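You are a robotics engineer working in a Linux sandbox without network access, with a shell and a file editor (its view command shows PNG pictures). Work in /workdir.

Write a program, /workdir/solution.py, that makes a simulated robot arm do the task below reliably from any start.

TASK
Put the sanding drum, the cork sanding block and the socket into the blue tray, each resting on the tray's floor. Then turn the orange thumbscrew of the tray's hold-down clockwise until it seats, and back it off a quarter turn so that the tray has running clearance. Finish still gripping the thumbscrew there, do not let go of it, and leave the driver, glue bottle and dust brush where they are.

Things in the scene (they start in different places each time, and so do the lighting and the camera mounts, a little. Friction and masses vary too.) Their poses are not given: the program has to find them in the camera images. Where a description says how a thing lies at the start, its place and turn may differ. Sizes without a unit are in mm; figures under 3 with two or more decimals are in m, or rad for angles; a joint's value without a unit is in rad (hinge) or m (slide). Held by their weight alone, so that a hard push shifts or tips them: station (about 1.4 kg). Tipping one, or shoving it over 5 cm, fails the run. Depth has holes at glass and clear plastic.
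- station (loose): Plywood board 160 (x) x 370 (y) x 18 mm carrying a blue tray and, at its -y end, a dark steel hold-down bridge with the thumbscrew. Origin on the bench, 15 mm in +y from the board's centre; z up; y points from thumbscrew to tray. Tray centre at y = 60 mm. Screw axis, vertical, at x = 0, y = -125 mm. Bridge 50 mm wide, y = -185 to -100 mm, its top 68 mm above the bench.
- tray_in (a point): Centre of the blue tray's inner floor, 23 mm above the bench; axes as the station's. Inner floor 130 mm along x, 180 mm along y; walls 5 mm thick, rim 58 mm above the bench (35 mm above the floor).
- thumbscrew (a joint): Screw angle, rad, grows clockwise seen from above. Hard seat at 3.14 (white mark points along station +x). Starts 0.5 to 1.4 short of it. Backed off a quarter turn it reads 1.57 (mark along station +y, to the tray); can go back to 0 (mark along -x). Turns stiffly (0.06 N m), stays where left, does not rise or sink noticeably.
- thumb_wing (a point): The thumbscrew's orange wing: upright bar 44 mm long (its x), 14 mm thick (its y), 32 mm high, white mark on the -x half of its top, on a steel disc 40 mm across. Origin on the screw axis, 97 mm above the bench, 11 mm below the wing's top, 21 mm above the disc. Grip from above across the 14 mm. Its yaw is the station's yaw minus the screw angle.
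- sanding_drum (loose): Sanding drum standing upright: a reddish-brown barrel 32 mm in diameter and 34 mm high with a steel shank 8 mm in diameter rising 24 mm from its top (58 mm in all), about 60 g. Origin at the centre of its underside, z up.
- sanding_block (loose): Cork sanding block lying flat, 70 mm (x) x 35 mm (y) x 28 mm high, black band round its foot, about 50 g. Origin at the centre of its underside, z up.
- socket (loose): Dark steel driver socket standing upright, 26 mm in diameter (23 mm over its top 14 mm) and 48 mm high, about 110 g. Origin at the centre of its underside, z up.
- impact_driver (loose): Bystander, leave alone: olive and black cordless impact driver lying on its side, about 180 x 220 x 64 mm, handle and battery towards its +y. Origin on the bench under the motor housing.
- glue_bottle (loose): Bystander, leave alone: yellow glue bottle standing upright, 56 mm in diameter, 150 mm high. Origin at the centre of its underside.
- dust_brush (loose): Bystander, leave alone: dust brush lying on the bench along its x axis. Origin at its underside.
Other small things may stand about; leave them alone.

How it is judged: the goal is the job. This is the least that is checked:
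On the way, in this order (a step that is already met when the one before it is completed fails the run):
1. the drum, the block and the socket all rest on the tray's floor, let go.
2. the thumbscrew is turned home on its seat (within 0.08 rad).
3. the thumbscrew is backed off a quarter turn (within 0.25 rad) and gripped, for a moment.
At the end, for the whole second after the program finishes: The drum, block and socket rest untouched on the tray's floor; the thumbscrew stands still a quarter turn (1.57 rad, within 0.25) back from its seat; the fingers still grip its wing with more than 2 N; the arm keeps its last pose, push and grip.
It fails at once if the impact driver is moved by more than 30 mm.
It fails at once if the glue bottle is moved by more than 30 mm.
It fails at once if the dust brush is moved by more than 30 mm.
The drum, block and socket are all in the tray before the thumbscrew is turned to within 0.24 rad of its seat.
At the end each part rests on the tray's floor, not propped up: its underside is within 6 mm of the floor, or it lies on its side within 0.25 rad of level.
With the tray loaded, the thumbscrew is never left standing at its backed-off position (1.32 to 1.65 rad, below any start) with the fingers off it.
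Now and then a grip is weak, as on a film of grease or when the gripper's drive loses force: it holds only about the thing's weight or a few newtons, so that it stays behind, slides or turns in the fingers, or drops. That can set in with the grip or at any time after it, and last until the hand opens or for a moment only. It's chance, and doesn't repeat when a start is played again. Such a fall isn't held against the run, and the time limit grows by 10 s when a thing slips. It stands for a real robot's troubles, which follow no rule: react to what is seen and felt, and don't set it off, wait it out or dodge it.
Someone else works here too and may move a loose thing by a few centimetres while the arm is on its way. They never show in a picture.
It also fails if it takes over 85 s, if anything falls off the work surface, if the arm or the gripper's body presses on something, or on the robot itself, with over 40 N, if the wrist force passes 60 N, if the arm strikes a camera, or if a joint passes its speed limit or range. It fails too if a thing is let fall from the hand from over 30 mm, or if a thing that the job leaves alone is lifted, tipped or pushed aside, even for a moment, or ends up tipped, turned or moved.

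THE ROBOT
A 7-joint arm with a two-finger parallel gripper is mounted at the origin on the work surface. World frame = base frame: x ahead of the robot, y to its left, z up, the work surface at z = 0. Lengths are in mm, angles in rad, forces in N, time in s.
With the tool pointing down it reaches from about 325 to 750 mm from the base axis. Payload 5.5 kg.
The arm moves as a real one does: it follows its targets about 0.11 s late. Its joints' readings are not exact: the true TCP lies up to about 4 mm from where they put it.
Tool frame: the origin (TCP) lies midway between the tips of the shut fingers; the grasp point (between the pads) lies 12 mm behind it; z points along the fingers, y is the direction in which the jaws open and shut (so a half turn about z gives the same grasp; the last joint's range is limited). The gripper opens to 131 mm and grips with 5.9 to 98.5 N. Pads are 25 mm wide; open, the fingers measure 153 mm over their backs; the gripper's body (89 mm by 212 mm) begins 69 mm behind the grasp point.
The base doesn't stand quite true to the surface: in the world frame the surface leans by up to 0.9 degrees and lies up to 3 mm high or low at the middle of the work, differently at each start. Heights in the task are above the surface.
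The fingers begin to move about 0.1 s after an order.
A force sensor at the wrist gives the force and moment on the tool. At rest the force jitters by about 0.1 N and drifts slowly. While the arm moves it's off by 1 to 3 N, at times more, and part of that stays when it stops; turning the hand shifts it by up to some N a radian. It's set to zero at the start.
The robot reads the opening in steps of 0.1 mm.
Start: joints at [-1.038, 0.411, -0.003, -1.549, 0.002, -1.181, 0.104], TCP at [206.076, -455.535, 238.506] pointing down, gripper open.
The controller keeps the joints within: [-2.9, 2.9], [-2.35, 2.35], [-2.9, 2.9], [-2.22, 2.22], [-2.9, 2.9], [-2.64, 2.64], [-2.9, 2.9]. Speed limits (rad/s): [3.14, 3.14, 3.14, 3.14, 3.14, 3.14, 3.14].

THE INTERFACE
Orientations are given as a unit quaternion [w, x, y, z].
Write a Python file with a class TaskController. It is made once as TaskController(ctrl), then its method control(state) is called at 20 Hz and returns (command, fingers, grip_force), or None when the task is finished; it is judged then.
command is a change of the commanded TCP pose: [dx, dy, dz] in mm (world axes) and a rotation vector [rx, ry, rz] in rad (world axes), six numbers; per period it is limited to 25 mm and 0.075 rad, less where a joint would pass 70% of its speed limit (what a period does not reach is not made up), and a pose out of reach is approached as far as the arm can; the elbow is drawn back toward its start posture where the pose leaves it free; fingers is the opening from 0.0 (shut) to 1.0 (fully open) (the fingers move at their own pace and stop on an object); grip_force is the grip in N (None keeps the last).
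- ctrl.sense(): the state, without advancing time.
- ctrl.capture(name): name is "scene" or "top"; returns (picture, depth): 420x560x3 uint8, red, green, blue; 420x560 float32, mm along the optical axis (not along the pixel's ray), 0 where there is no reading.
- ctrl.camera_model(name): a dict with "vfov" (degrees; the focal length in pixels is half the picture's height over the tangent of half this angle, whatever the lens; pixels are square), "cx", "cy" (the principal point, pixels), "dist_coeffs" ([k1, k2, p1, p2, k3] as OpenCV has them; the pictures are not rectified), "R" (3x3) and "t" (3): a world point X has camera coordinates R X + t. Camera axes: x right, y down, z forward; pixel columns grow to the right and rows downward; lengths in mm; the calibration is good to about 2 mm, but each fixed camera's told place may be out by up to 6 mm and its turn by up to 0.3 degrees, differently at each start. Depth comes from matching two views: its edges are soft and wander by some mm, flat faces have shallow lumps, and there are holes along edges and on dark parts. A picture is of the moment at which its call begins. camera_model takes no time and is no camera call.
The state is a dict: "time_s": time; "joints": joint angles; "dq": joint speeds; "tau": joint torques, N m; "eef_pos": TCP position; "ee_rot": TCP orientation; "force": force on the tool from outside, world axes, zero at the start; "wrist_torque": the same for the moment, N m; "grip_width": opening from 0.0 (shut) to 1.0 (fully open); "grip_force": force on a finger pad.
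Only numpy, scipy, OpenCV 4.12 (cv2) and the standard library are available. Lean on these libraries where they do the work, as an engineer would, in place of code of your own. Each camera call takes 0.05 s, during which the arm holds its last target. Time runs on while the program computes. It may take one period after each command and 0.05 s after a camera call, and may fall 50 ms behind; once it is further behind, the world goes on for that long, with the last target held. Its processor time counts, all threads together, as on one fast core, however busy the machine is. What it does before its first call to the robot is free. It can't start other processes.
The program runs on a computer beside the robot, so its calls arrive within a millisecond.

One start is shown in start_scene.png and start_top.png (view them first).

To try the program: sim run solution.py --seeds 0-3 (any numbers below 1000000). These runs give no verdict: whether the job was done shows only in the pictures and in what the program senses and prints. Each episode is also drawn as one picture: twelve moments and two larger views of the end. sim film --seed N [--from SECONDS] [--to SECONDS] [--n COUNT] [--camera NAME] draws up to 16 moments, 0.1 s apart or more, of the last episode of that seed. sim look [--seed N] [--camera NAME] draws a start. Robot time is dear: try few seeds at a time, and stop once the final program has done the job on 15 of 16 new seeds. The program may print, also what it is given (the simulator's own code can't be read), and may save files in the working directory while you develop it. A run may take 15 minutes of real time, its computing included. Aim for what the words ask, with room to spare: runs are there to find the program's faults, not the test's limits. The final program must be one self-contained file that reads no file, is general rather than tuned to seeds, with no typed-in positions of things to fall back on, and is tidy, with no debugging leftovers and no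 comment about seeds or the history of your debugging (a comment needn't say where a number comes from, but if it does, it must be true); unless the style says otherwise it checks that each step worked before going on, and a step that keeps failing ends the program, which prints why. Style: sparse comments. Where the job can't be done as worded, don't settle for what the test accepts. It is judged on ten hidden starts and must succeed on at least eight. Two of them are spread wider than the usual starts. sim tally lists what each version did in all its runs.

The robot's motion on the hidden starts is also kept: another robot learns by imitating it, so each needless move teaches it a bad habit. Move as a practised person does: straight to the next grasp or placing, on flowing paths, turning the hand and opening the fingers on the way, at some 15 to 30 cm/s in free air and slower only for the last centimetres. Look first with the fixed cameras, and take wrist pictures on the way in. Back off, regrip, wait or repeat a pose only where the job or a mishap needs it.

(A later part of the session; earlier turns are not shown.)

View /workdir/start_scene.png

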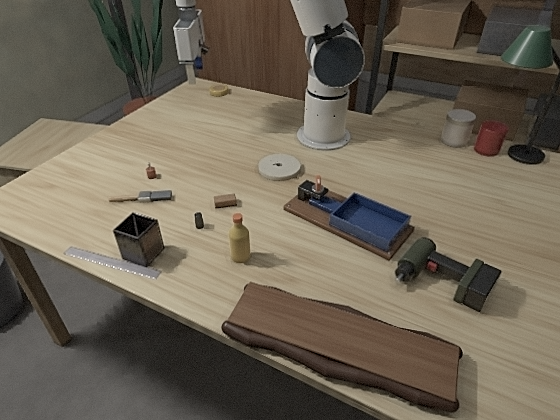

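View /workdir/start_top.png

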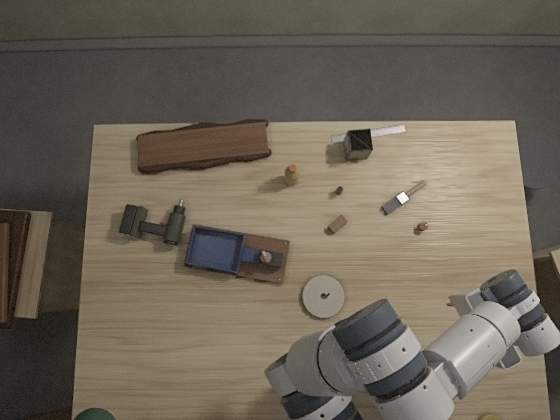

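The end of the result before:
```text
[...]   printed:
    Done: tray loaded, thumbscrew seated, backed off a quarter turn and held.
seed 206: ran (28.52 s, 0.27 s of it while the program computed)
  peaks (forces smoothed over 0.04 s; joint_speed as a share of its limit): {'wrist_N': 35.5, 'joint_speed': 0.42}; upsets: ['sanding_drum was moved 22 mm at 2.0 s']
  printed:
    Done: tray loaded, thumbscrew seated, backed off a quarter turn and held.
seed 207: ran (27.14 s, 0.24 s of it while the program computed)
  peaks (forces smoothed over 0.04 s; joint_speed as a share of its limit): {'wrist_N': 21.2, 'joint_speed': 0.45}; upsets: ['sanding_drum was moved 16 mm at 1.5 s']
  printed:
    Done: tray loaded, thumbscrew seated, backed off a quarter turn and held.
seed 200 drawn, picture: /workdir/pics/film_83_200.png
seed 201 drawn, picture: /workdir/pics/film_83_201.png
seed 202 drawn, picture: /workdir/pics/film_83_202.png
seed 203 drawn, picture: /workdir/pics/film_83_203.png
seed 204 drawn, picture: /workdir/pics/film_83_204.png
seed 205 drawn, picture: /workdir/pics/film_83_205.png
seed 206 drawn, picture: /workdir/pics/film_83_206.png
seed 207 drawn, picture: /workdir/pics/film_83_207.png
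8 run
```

```bash
cd /workdir && cat a_per.py b_world.py c_task.py | cmp - solution.py && python3 -c "
import cv2
im=cv2.imread('pics/film_83_200.png');print(im.shape)"; ls pics | tail -12
```

View /workdir/pics/film_83_206.png

```text
(1125, 1200, 3)
film_75_26.png
film_75_27.png
film_83_200.png
film_83_201.png
film_83_202.png
film_83_203.png
film_83_204.png
film_83_205.png
film_83_206.png
film_83_207.png
part_0_7.png
part_1_26.png
```

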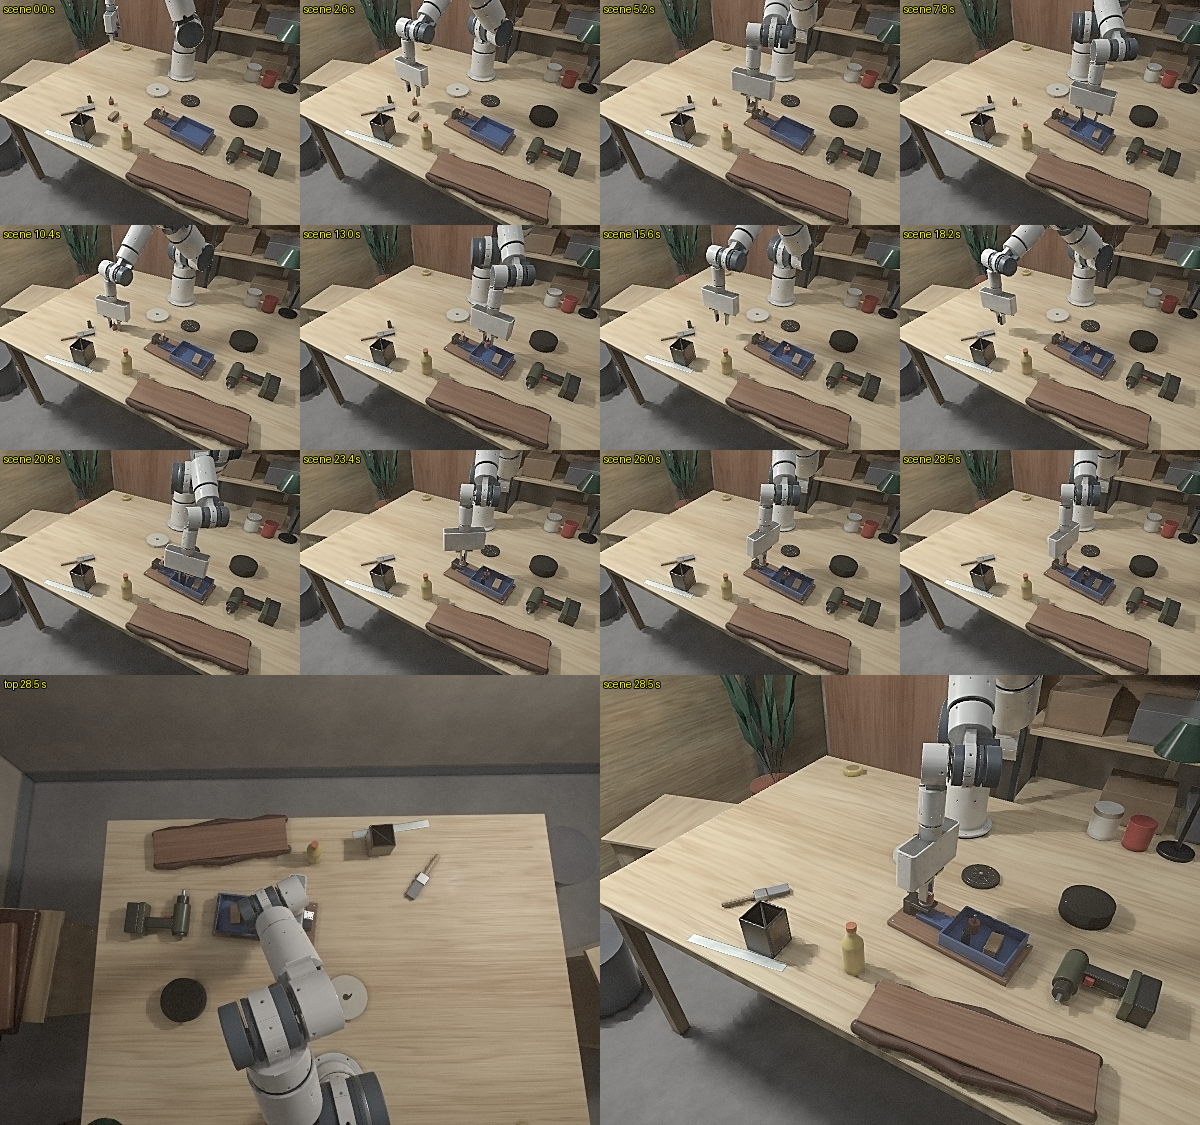

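```bash
cd /workdir && cat > mont.py <<'E'
import cv2,sys,glob,numpy as np
a,b=int(sys.argv[1]),int(sys.argv[2])
t=[]
for s in range(a,b+1):
    f=sorted(glob.glob(f'pics/film_*_{s}.png'),key=lambda p:int(p.split('_')[1]))[-1]
    im=cv2.imread(f)[675:,600:]
    hsv=cv2.cvtColor(im,cv2.COLOR_BGR2HSV)
    m=((hsv[...,0]>105)&(hsv[...,0]<125)&(hsv[...,1]>100)).astype(np.uint8)
    n,l,st,c=cv2.connectedComponentsWithStats(m)
    k=1+st[1:,4].argmax();x,y=c[k].astype(int)
    x0=np.clip(x-115,0,600-200);y0=np.clip(y-90,0,450-140)
    cr=cv2.resize(im[y0:y0+140,x0:x0+200],None,fx=3,fy=3,interpolation=cv2.INTER_CUBIC)
    cv2.putText(cr,str(s),(5,25),0,.8,(0,255,255),2);t.append(cr)
while len(t)%3:t.append(t[0]*0)
cv2.imwrite('mont.png',np.vstack([np.hstack(t[i:i+3]) for i in range(0,len(t),3)]))
E
python3 mont.py 200 207
```

View /workdir/mont.png

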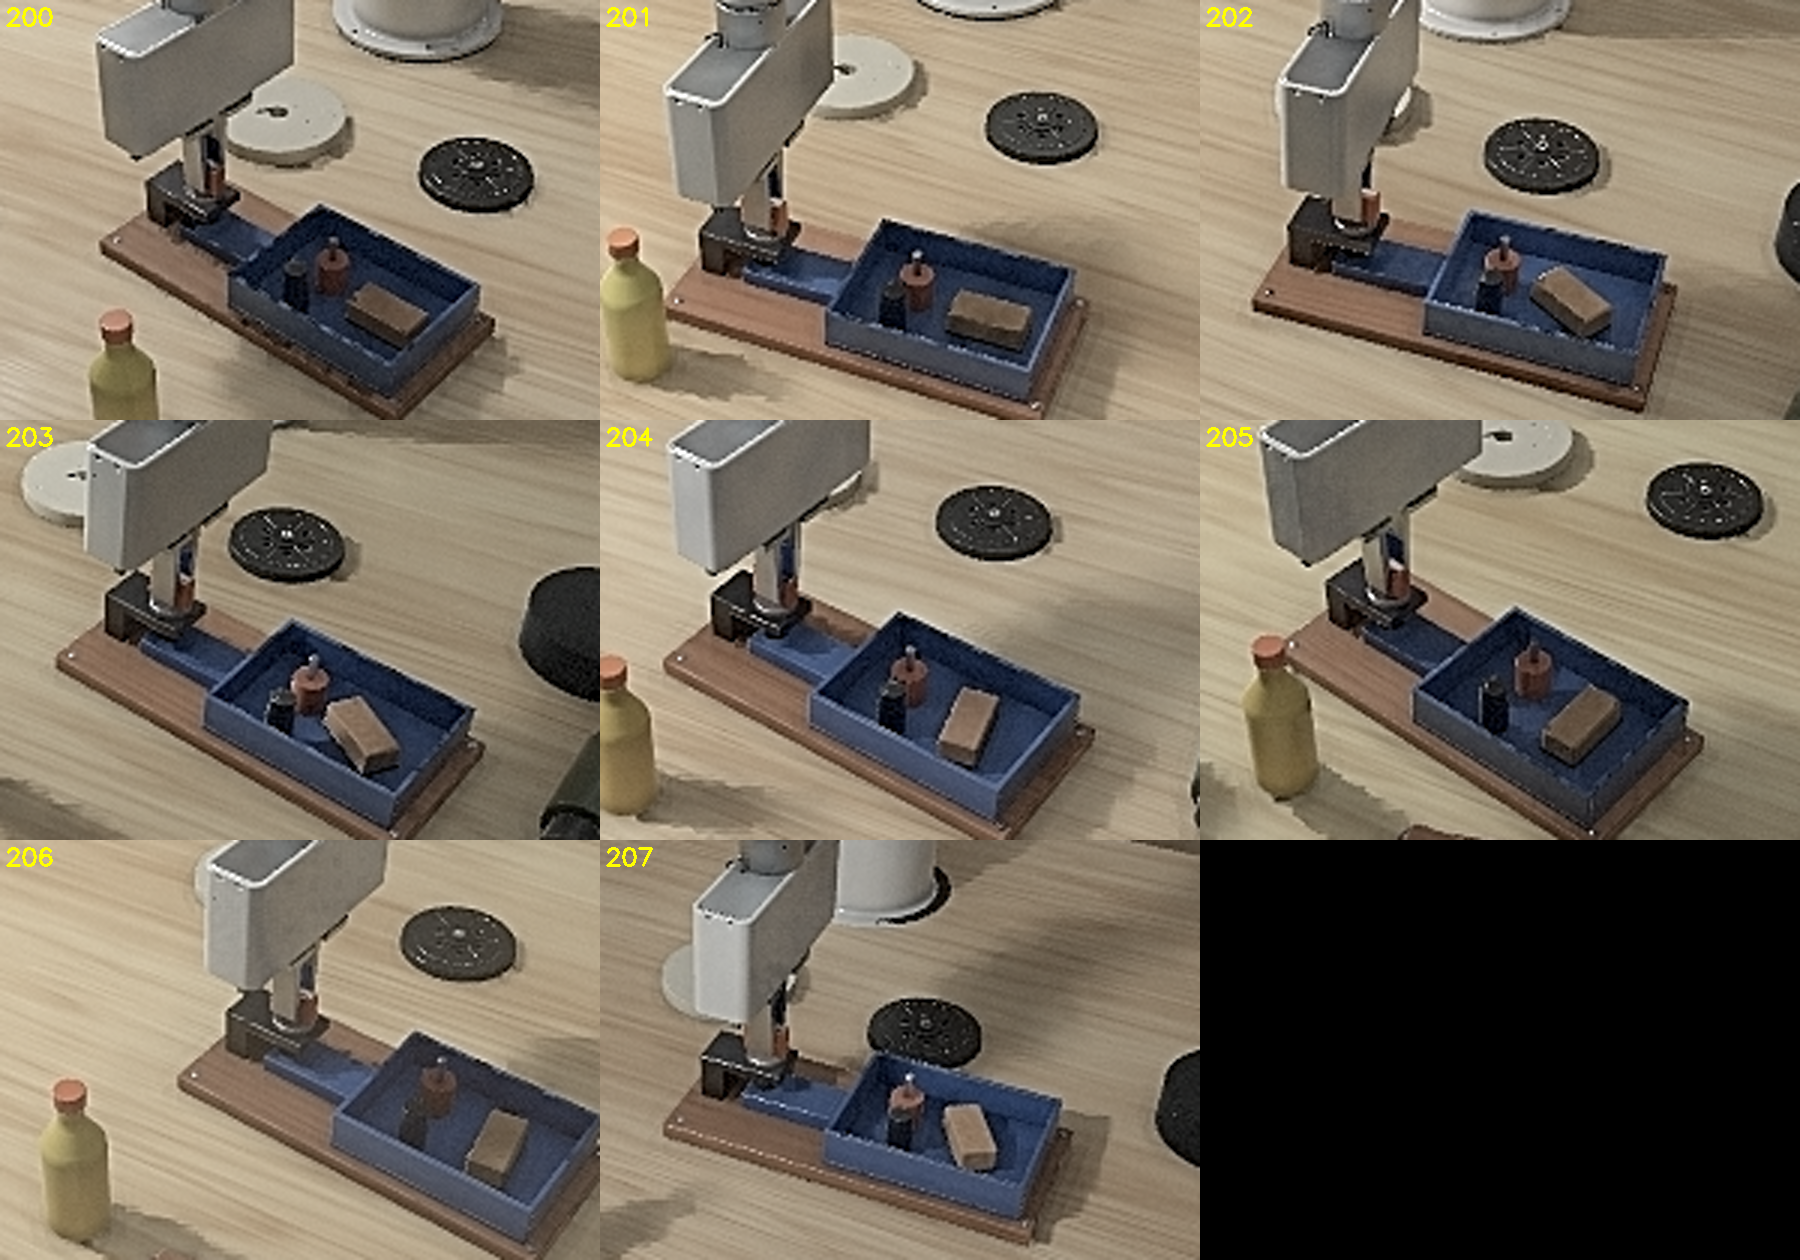

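```bash
cd /workdir && sim run solution.py --seeds 208-215 2>&1 | tail -70; python3 mont.py 208 215
```

```text
seed 208: ran (26.28 s, 0.23 s of it while the program computed)
  peaks (forces smoothed over 0.04 s; joint_speed as a share of its limit): {'wrist_N': 22.18, 'joint_speed': 0.44}
  printed:
    Done: tray loaded, thumbscrew seated, backed off a quarter turn and held.
seed 209: ran (25.3 s, 0.25 s of it while the program computed)
  peaks (forces smoothed over 0.04 s; joint_speed as a share of its limit): {'wrist_N': 21.28, 'joint_speed': 0.37}
  printed:
    Done: tray loaded, thumbscrew seated, backed off a quarter turn and held.
seed 210: ran (27.5 s, 0.2 s of it while the program computed)
  peaks (forces smoothed over 0.04 s; joint_speed as a share of its limit): {'wrist_N': 27.17, 'joint_speed': 0.48}; upsets: ['sanding_drum was moved 23 mm at 1.7 s']
  printed:
    Done: tray loaded, thumbscrew seated, backed off a quarter turn and held.
seed 211: ran (26.2 s, 0.25 s of it while the program computed)
  peaks (forces smoothed over 0.04 s; joint_speed as a share of its limit): {'wrist_N': 22.68, 'joint_speed': 0.46}; upsets: ['sanding_drum was moved 22 mm at 1.7 s']
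  printed:
    Done: tray loaded, thumbscrew seated, backed off a quarter turn and held.
seed 212: ran (28.57 s, 0.22 s of it while the program computed)
  peaks (forces smoothed over 0.04 s; joint_speed as a share of its limit): {'wrist_N': 23.04, 'joint_speed': 0.42}
  printed:
    Done: tray loaded, thumbscrew seated, backed off a quarter turn and held.
seed 213: ran (29.27 s, 0.38 s of it while the program computed)
  peaks (forces smoothed over 0.04 s; joint_speed as a share of its limit): {'wrist_N': 25.14, 'joint_speed': 0.44}
  printed:
    6.3 s: block: it had shifted in the fingers when it was set down
    Done: tray loaded, thumbscrew seated, backed off a quarter turn and held.
seed 214: ran (24.0 s, 0.2 s of it while the program computed)
  peaks (forces smoothed over 0.04 s; joint_speed as a share of its limit): {'wrist_N': 22.36, 'joint_speed': 0.44}; upsets: ['sanding_drum was moved 24 mm at 2.0 s']
  printed:
    Done: tray loaded, thumbscrew seated, backed off a quarter turn and held.
seed 215: ran (25.75 s, 0.25 s of it while the program computed)
  peaks (forces smoothed over 0.04 s; joint_speed as a share of its limit): {'wrist_N': 17.4, 'joint_speed': 0.45}; upsets: ['sanding_drum was moved 25 mm at 1.0 s']
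  printed:
    Done: tray loaded, thumbscrew seated, backed off a quarter turn and held.
seed 208 drawn, picture: /workdir/pics/film_91_208.png
seed 209 drawn, picture: /workdir/pics/film_91_209.png
seed 210 drawn, picture: /workdir/pics/film_91_210.png
seed 211 drawn, picture: /workdir/pics/film_91_211.png
seed 212 drawn, picture: /workdir/pics/film_91_212.png
seed 213 drawn, picture: /workdir/pics/film_91_213.png
seed 214 drawn, picture: /workdir/pics/film_91_214.png
seed 215 drawn, picture: /workdir/pics/film_91_215.png
8 run
```

View /workdir/mont.png

```bash
cd /workdir && sim tally | tail -40; sim film --seed 213 --from 4.5 --to 8 --n 16; grep -n "shifted in the fingers" -B45 -A25 c_task.py
```

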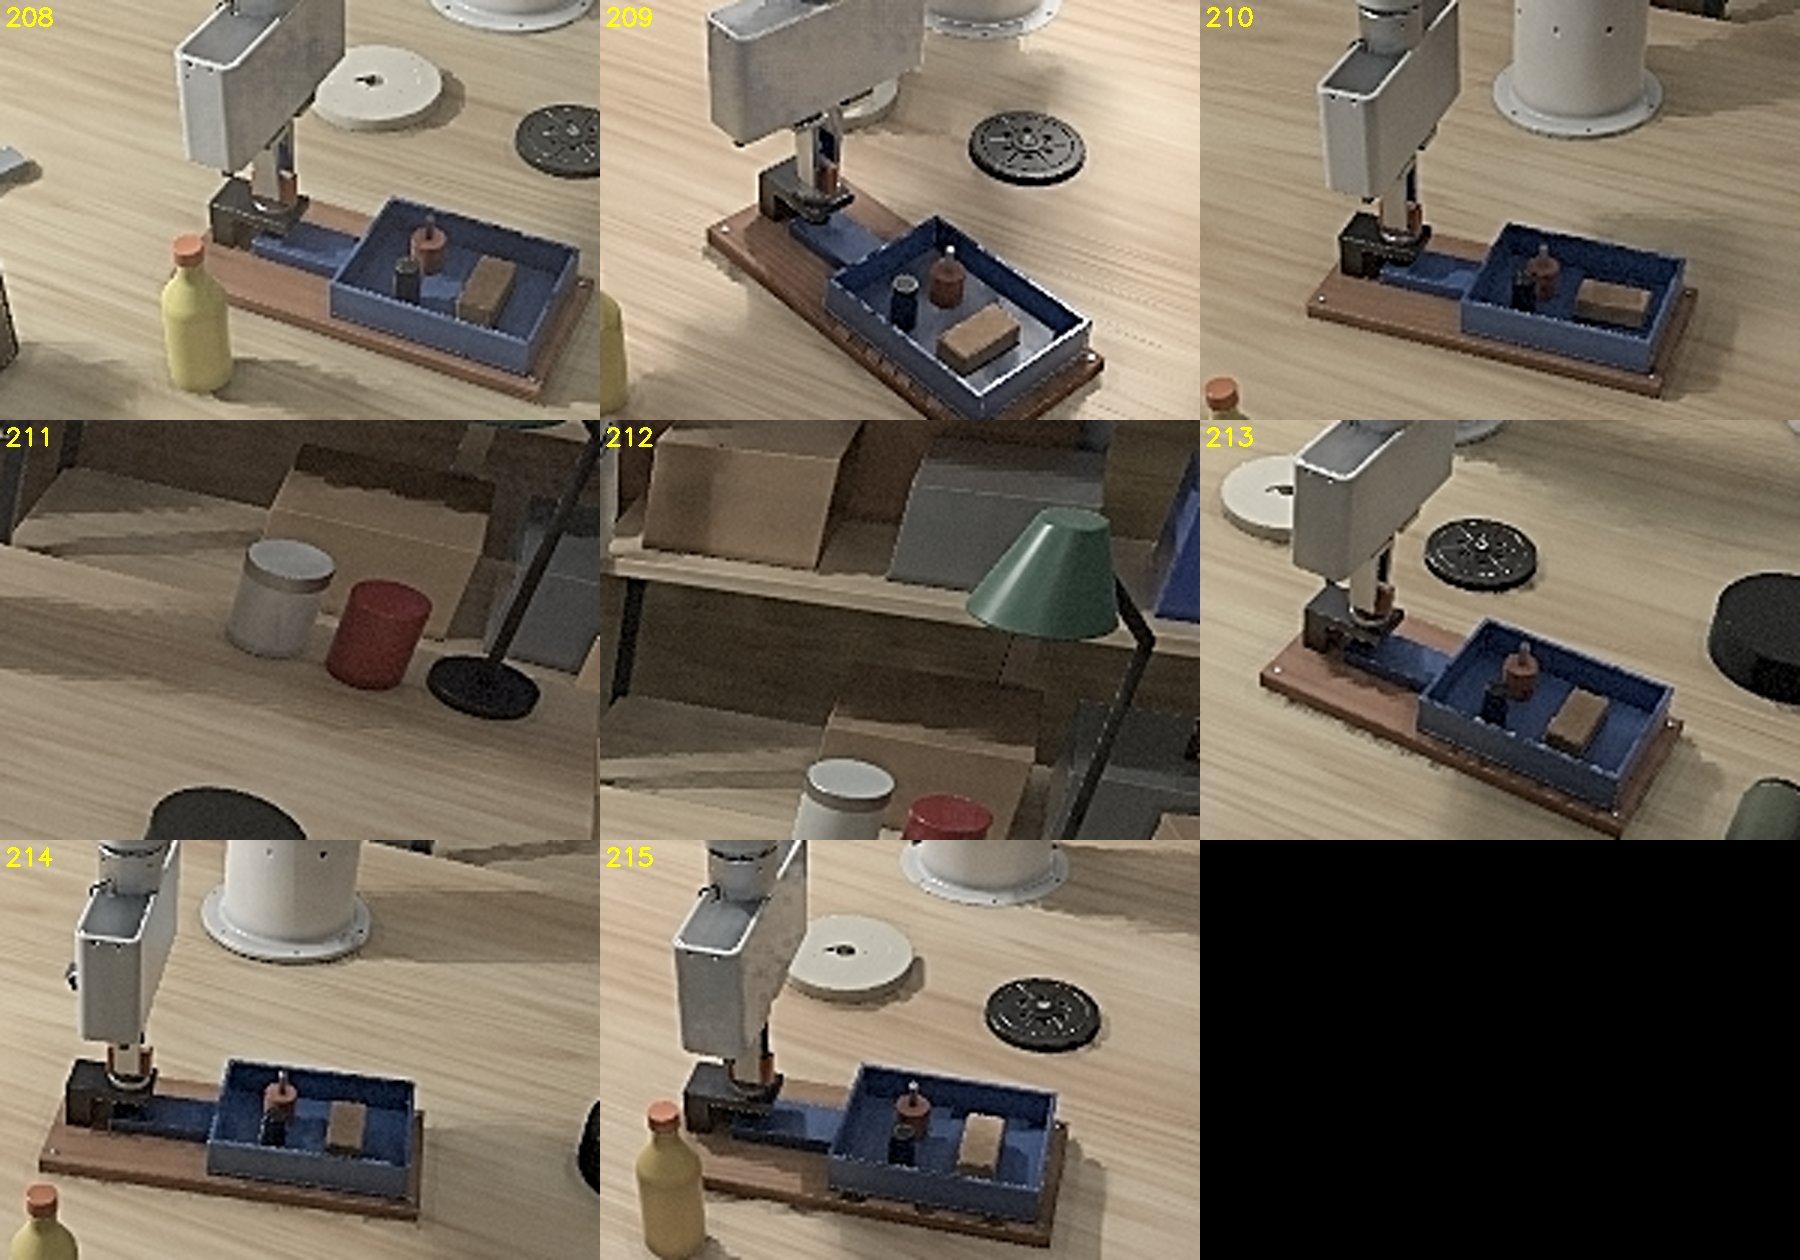

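```text
version 1, grab.py: 1 runs, on seeds 0; peak wrist force 0 N, highest fall 0 mm, largest shift of a thing to be left alone 0 mm
version 2, grab.py: 15 runs, on seeds 1-15; peak wrist force 1 N, highest fall 0 mm, largest shift of a thing to be left alone 0 mm
version 3, probe.py: 4 runs, on seeds 0-3; peak wrist force 3 N, highest fall 0 mm, largest shift of a thing to be left alone 0 mm
version 4, dev.py: 2 runs, on seeds 0-1; peak wrist force 40 N, highest fall 0 mm, largest shift of a thing to be left alone 0 mm
version 5, dev.py: 6 runs, on seeds 2-7; peak wrist force 41 N, highest fall 0 mm, largest shift of a thing to be left alone 0 mm
version 6, dev.py: 1 runs, on seeds 7; peak wrist force 22 N, highest fall 0 mm, largest shift of a thing to be left alone 0 mm
version 7, dev.py: 6 runs, on seeds 8-13; peak wrist force 24 N, highest fall 0 mm, largest shift of a thing to be left alone 0 mm
version 8, dev.py: 4 runs, on seeds 20-23; peak wrist force 26 N, highest fall 81 mm, largest shift of a thing to be left alone 0 mm
version 9, grab.py: 32 runs, on seeds 100-131; peak wrist force 1 N, highest fall 0 mm, largest shift of a thing to be left alone 0 mm
version 10, dev.py: 4 runs, on seeds 24-27; peak wrist force 36 N, highest fall 113 mm, largest shift of a thing to be left alone 1 mm
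version 11, solution.py as it stands: 16 runs, on seeds 200-215; peak wrist force 36 N, highest fall 0 mm, largest shift of a thing to be left alone 0 mm
picture: /workdir/pics/part_2_213.png
247-            looks = [(260, "scene"), (165, "top"), (85, "scene")]
248-        yield from self.travel(aim, route, looks, RESTS, open_when_clear)
249-        for _ in range(2):
250-            yield from self.close(PART_GRIP)
251-            arm.free = True
252-            if not grasp.width - 7 < arm.width < grasp.width + 9:
253-                break
254-            if arm.squeeze > PART_GRIP / 2:
255-                return grasp
256-            self.note(f"{name}: weak grip of {arm.squeeze:.1f} N, gripping again")
257-            yield from self.release(grasp.opening - arm.width)
258-        raise Mishap(f"the fingers stopped at {arm.width:.0f} mm with {arm.squeeze:.0f} N")
259-
260-    def place(self, name, grasp):
261-        bench, arm = self.bench, self.arm
262-        part, held, source = bench.parts[name], arm.width, arm.pose
263-        slot = plan_placing(bench, name, grasp, arm.target[3], self.wing_yaw())
264-        slot[2] = TRAY_FLOOR + source[2] - part.pose[2]
265-        half = (max(grasp.reach, PAD), grasp.width / 2 + FINGER)
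266-
267-        def aim():
268-            return np.r_[to_bench(bench.station, slot[:3] + (0, 0, 2)), bench.station[3] + slot[3]]
269-
270-        def route(goal):
271-            return plan_path(bench.obstacles(name), arm.target, goal, half, grasp.z + 4, 35, 50)
272-
273-        def landed(course):
274-            if max(arm.squeezes) < PART_GRIP / 2 and course.done < 50 and arm.pose[2] < source[2] + 8:
275-                arm.opening = grasp.opening
276-                raise Mishap("the grip went weak at lift-off")
277-            if arm.width < held - 8:
278-                raise Mishap("it slipped in the fingers")
279-            return course.left < 30 and arm.pose[2] < slot[2] + 27 and arm.force[2] > 5
280-
281-        try:
282-            yield from self.travel(aim, route, [(130, "scene")], watch=landed)
283-        except Mishap:
284-            if arm.opening == 0:
285-                yield from self.put_back(name, source)
286-            raise
287-        yield from self.lower(slot[2] - 3, 12)
288-        as_expected = arm.pose[2] < slot[2] + 5 and arm.width > held - 2
289-        yield from self.release(RELEASE_PLAY)
290-        arm.free = True
291-        if not as_expected:
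292:            raise Mishap("it had shifted in the fingers when it was set down")
293-        bench.parts[name] = part._replace(pose=np.r_[arm.pose[:2], TRAY_FLOOR, arm.pose[3] - grasp.turn])
294-        self.loaded.add(name)
295-
296-    def put_back(self, name, source):
297-        """If the part still hangs in the fingers, lower it where it came from rather than drop it."""
298-        arm = self.arm
299-        yield from self.wait(0.3)
300-        if arm.width > 4:
301-            yield from self.move_to(source + (0, 0, 50, 0), self.bench.obstacles(name), hang=55)
302-            yield from self.wait(0.2)
303-            yield from self.lower(source[2], 18)
304-
305-    def recover(self, name):
306-        """Let go, rise clear, and find the named part and any other that has gone missing."""
307-        bench, arm = self.bench, self.arm
308-        if arm.opening == 0:
309-            yield from self.release(RELEASE_PLAY)
310-        arm.free = True
311-        if arm.target[2] < 110:
312-            above = np.r_[arm.target[:2], 115, arm.target[3]]
313-            yield from self.travel(lambda: above, lambda goal: rounded([arm.target, goal]))
314-        for lost in sorted((bench.missing | {name}) - {None}):
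315-            found = yield from self.find(lost)
316-            if found is None:
317-                yield from self.move_to(self.home, bench.obstacles())
```

```bash
cd /workdir && python3 -c "
import cv2,numpy as np
cv2.imwrite('mont.png',np.hstack([cv2.resize(cv2.imread(f'pics/film_91_{s}.png')[775:1085,720:1160],None,fx=2,fy=2,interpolation=cv2.INTER_CUBIC) for s in (211,212)]))"; sed -n 317,420p c_task.py
```

View /workdir/mont.png

View /workdir/pics/part_2_213.png

```text
                yield from self.move_to(self.home, bench.obstacles())
                found = yield from self.find(lost)
            if found is None:
                raise Failure(f"cannot find the {lost} again")
            bench.parts[lost] = found
            bench.missing.discard(lost)
            self.loaded.discard(lost)
            if found.pose[2] == TRAY_FLOOR and found.match > (0.5 if self.room_around(lost) > 2 else 0.3):
                self.loaded.add(lost)

    def find(self, name):
        """A sighting of a part once it lies still, or None."""
        last, blanks = None, 0
        for _ in range(12):
            found = self.bench.search(name)
            if found and last and np.hypot(*(found.pose - last.pose)[:2]) < 4:
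                return found
            last, blanks = found, blanks + (found is None)
            if blanks > 2:
                break
            yield from self.wait(0.15)
        return None

    # ------------------------------------------------------------ the thumbscrew

    def wing_yaw(self):
        """The hand's yaw on the wing as it starts, such that the wrist can make the whole turn."""
        wing, middle = self.bench.wing, self.bench.station[3] + np.pi / 4
        return wing[3] + np.pi * np.round((np.arctan2(wing[1], wing[0]) - middle) / np.pi)

    def reach_wing(self):
        bench, arm = self.bench, self.arm

        def aim():
            if bench.missing:
                raise Mishap(f"the {min(bench.missing)} is not where it was put")
            # Turned a little clockwise, so that closing can only move the screw towards its seat.
            return np.r_[bench.wing[:2], DISC_TOP + WING.grasp_zs[0], self.wing_yaw() - 0.05]

        def route(goal):
            return plan_path(bench.obstacles(), arm.target, goal, (PAD, WING_OPENING / 2 + FINGER), 0, 0, 45)

        def open_when_clear(course):
            if arm.pose[2] > 70:
                arm.opening = WING_OPENING

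        yield from self.travel(aim, route, [(130, "scene"), (55, "scene")], RESTS, open_when_clear)

    def set_thumbscrew(self):
        bench, arm = self.bench, self.arm
        seat, seated = self.wing_yaw() - (bench.wing[3] - bench.station[3]), False
        for _ in range(4):
            try:
                yield from self.close(WING_GRIP)
                self.check_wing()
                if not seated:
                    seat, seated = (yield from self.turn_home(seat)), True
                yield from self.turn_to(seat + np.pi / 2, self.check_wing)
                yield from self.settle()
                return
            except Mishap as mishap:
                self.note(f"thumbscrew: {mishap}")
                yield from self.loosen_hold(seat, seated)
        raise Failure("cannot keep a grip on the thumbscrew")

    def check_wing(self):
        arm = self.arm
        if abs(arm.width - WING_WIDTH) > 2.5 or max(arm.squeezes) < WING_GRIP / 4:
            raise Mishap(f"poor grip, {arm.squeeze:.1f} N at {arm.width:.1f} mm")

    def wing_lag(self):
        """How far the wing trails the hand, from how far it has prised the pads apart."""
        width = max(self.arm.width, WING_WIDTH)
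        return np.arccos(WING_WIDTH / np.hypot(width, 25)) - np.arctan2(25, width)

    def loosen_hold(self, seat, seated):
        """Open for a fresh grip in line with the wing, but not while it stands backed off."""
        arm = self.arm
        arm.target[3] = arm.pose[3]
        yield from self.wait(0.2)
        wing = arm.pose[3] + (-1 if seated else 1) * self.wing_lag()
        if seated and wing > seat + 1.3:
            yield from self.turn_to(seat + 1.05)
            yield from self.wait(0.2)
            wing = arm.pose[3] + self.wing_lag()
        yield from self.turn_to(wing - 0.03 * (wing > seat + 0.1))
        yield from self.release(WING_OPENING - arm.width)

    def turn_home(self, expected):
        """Turn clockwise until the seat is felt; returns the hand's yaw there."""
        arm, speed = self.arm, 0.0
        twists = deque([arm.twist], maxlen=8)
        while arm.pose[3] > expected + 0.1 or arm.twist - np.median(twists) < 0.15:
            self.check_wing()
            if arm.pose[3] < expected - 0.2 or arm.twist > 0.9:
                raise Failure("the thumbscrew does not seat where it should")
            twists.append(arm.twist)
            speed = min(speed + 0.25, 1.1, np.sqrt(0.15 ** 2 + 7 * max(arm.target[3] - expected - 0.03, 0)))
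            arm.target[3] -= speed * PERIOD
            arm.give_way()
            yield
        return arm.pose[3]

    def turn_to(self, yaw, check=lambda: None):
```

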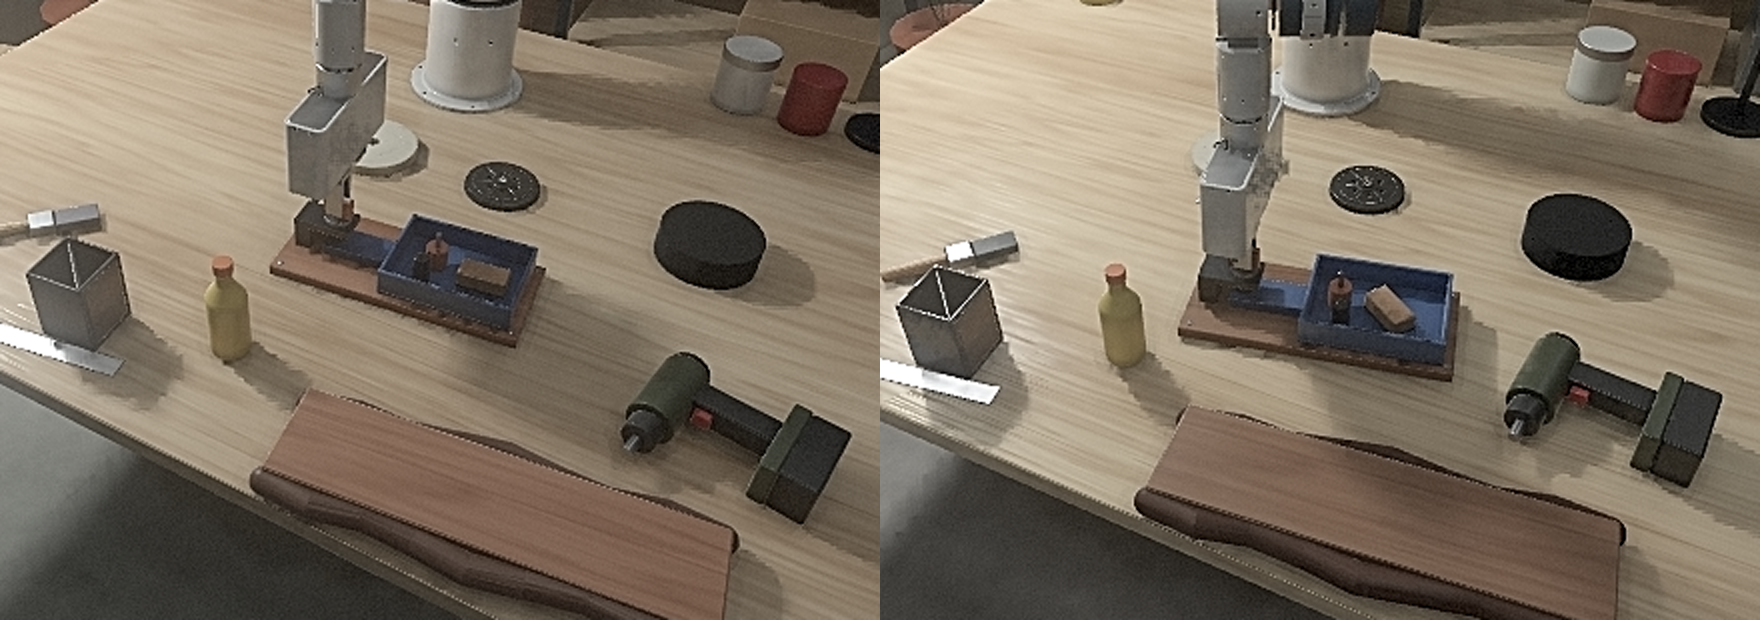

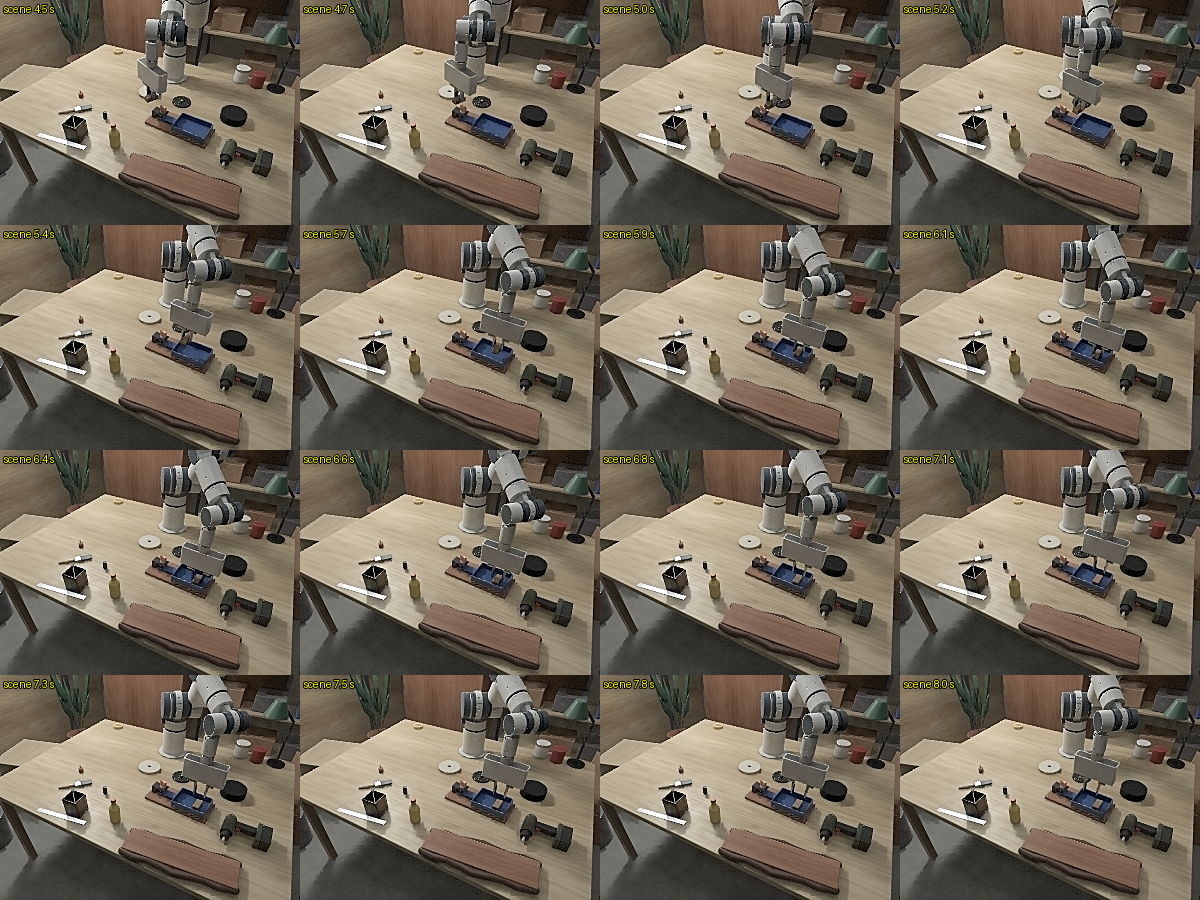

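```bash
cd /workdir && python3 -c "
import cv2,numpy as np
im=cv2.imread('pics/film_91_212.png')
a=cv2.resize(im[870:975,890:1030],None,fx=6,fy=6,interpolation=cv2.INTER_CUBIC)
b=cv2.resize(im[830:1040,130:410],None,fx=3,fy=3,interpolation=cv2.INTER_CUBIC)
cv2.imwrite('mont.png',cv2.convertScaleAbs(np.hstack([a,b]),alpha=1.5))"; grep -n -i "seed\|debug\|open(" solution.py; head -20 solution.py
```

View /workdir/mont.png

```text
"""Load the drum, block and socket into the tray, seat the thumbscrew and back it off a quarter turn.

Work is done in the bench frame: the scene camera's world, levelled so that the bench is z = 0.
The top camera is tied to it by things both cameras see, the arm by fitting the gripper's body
in the scene camera. Poses are [x, y, z, yaw]; the hand always points down.
Units are mm, rad, N and s.
"""
from collections import Counter, deque, namedtuple
from contextlib import suppress
from itertools import product

import cv2
import numpy as np
from numpy.lib.stride_tricks import sliding_window_view
from scipy.ndimage import gaussian_filter1d
from scipy.spatial import ConvexHull
from scipy.spatial.transform import Rotation

cv2.setNumThreads(1)
```

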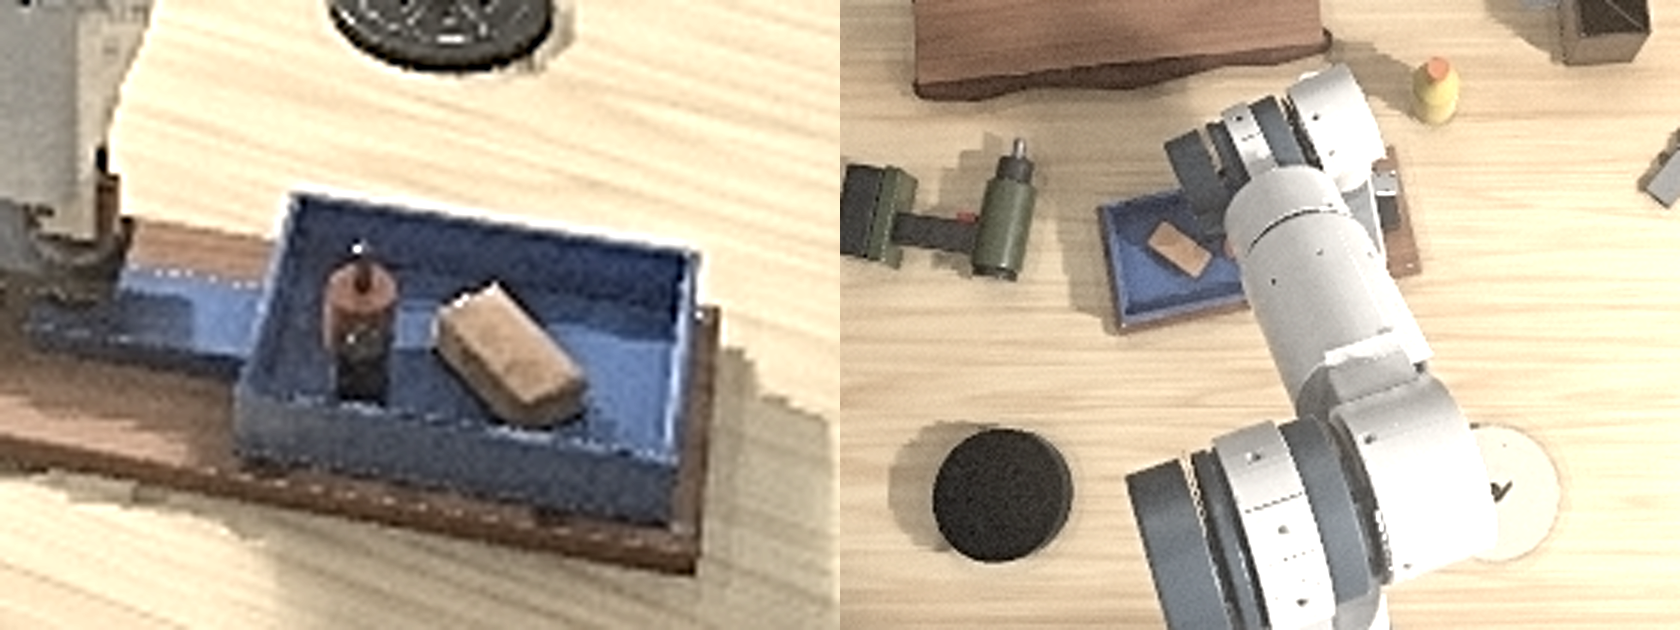

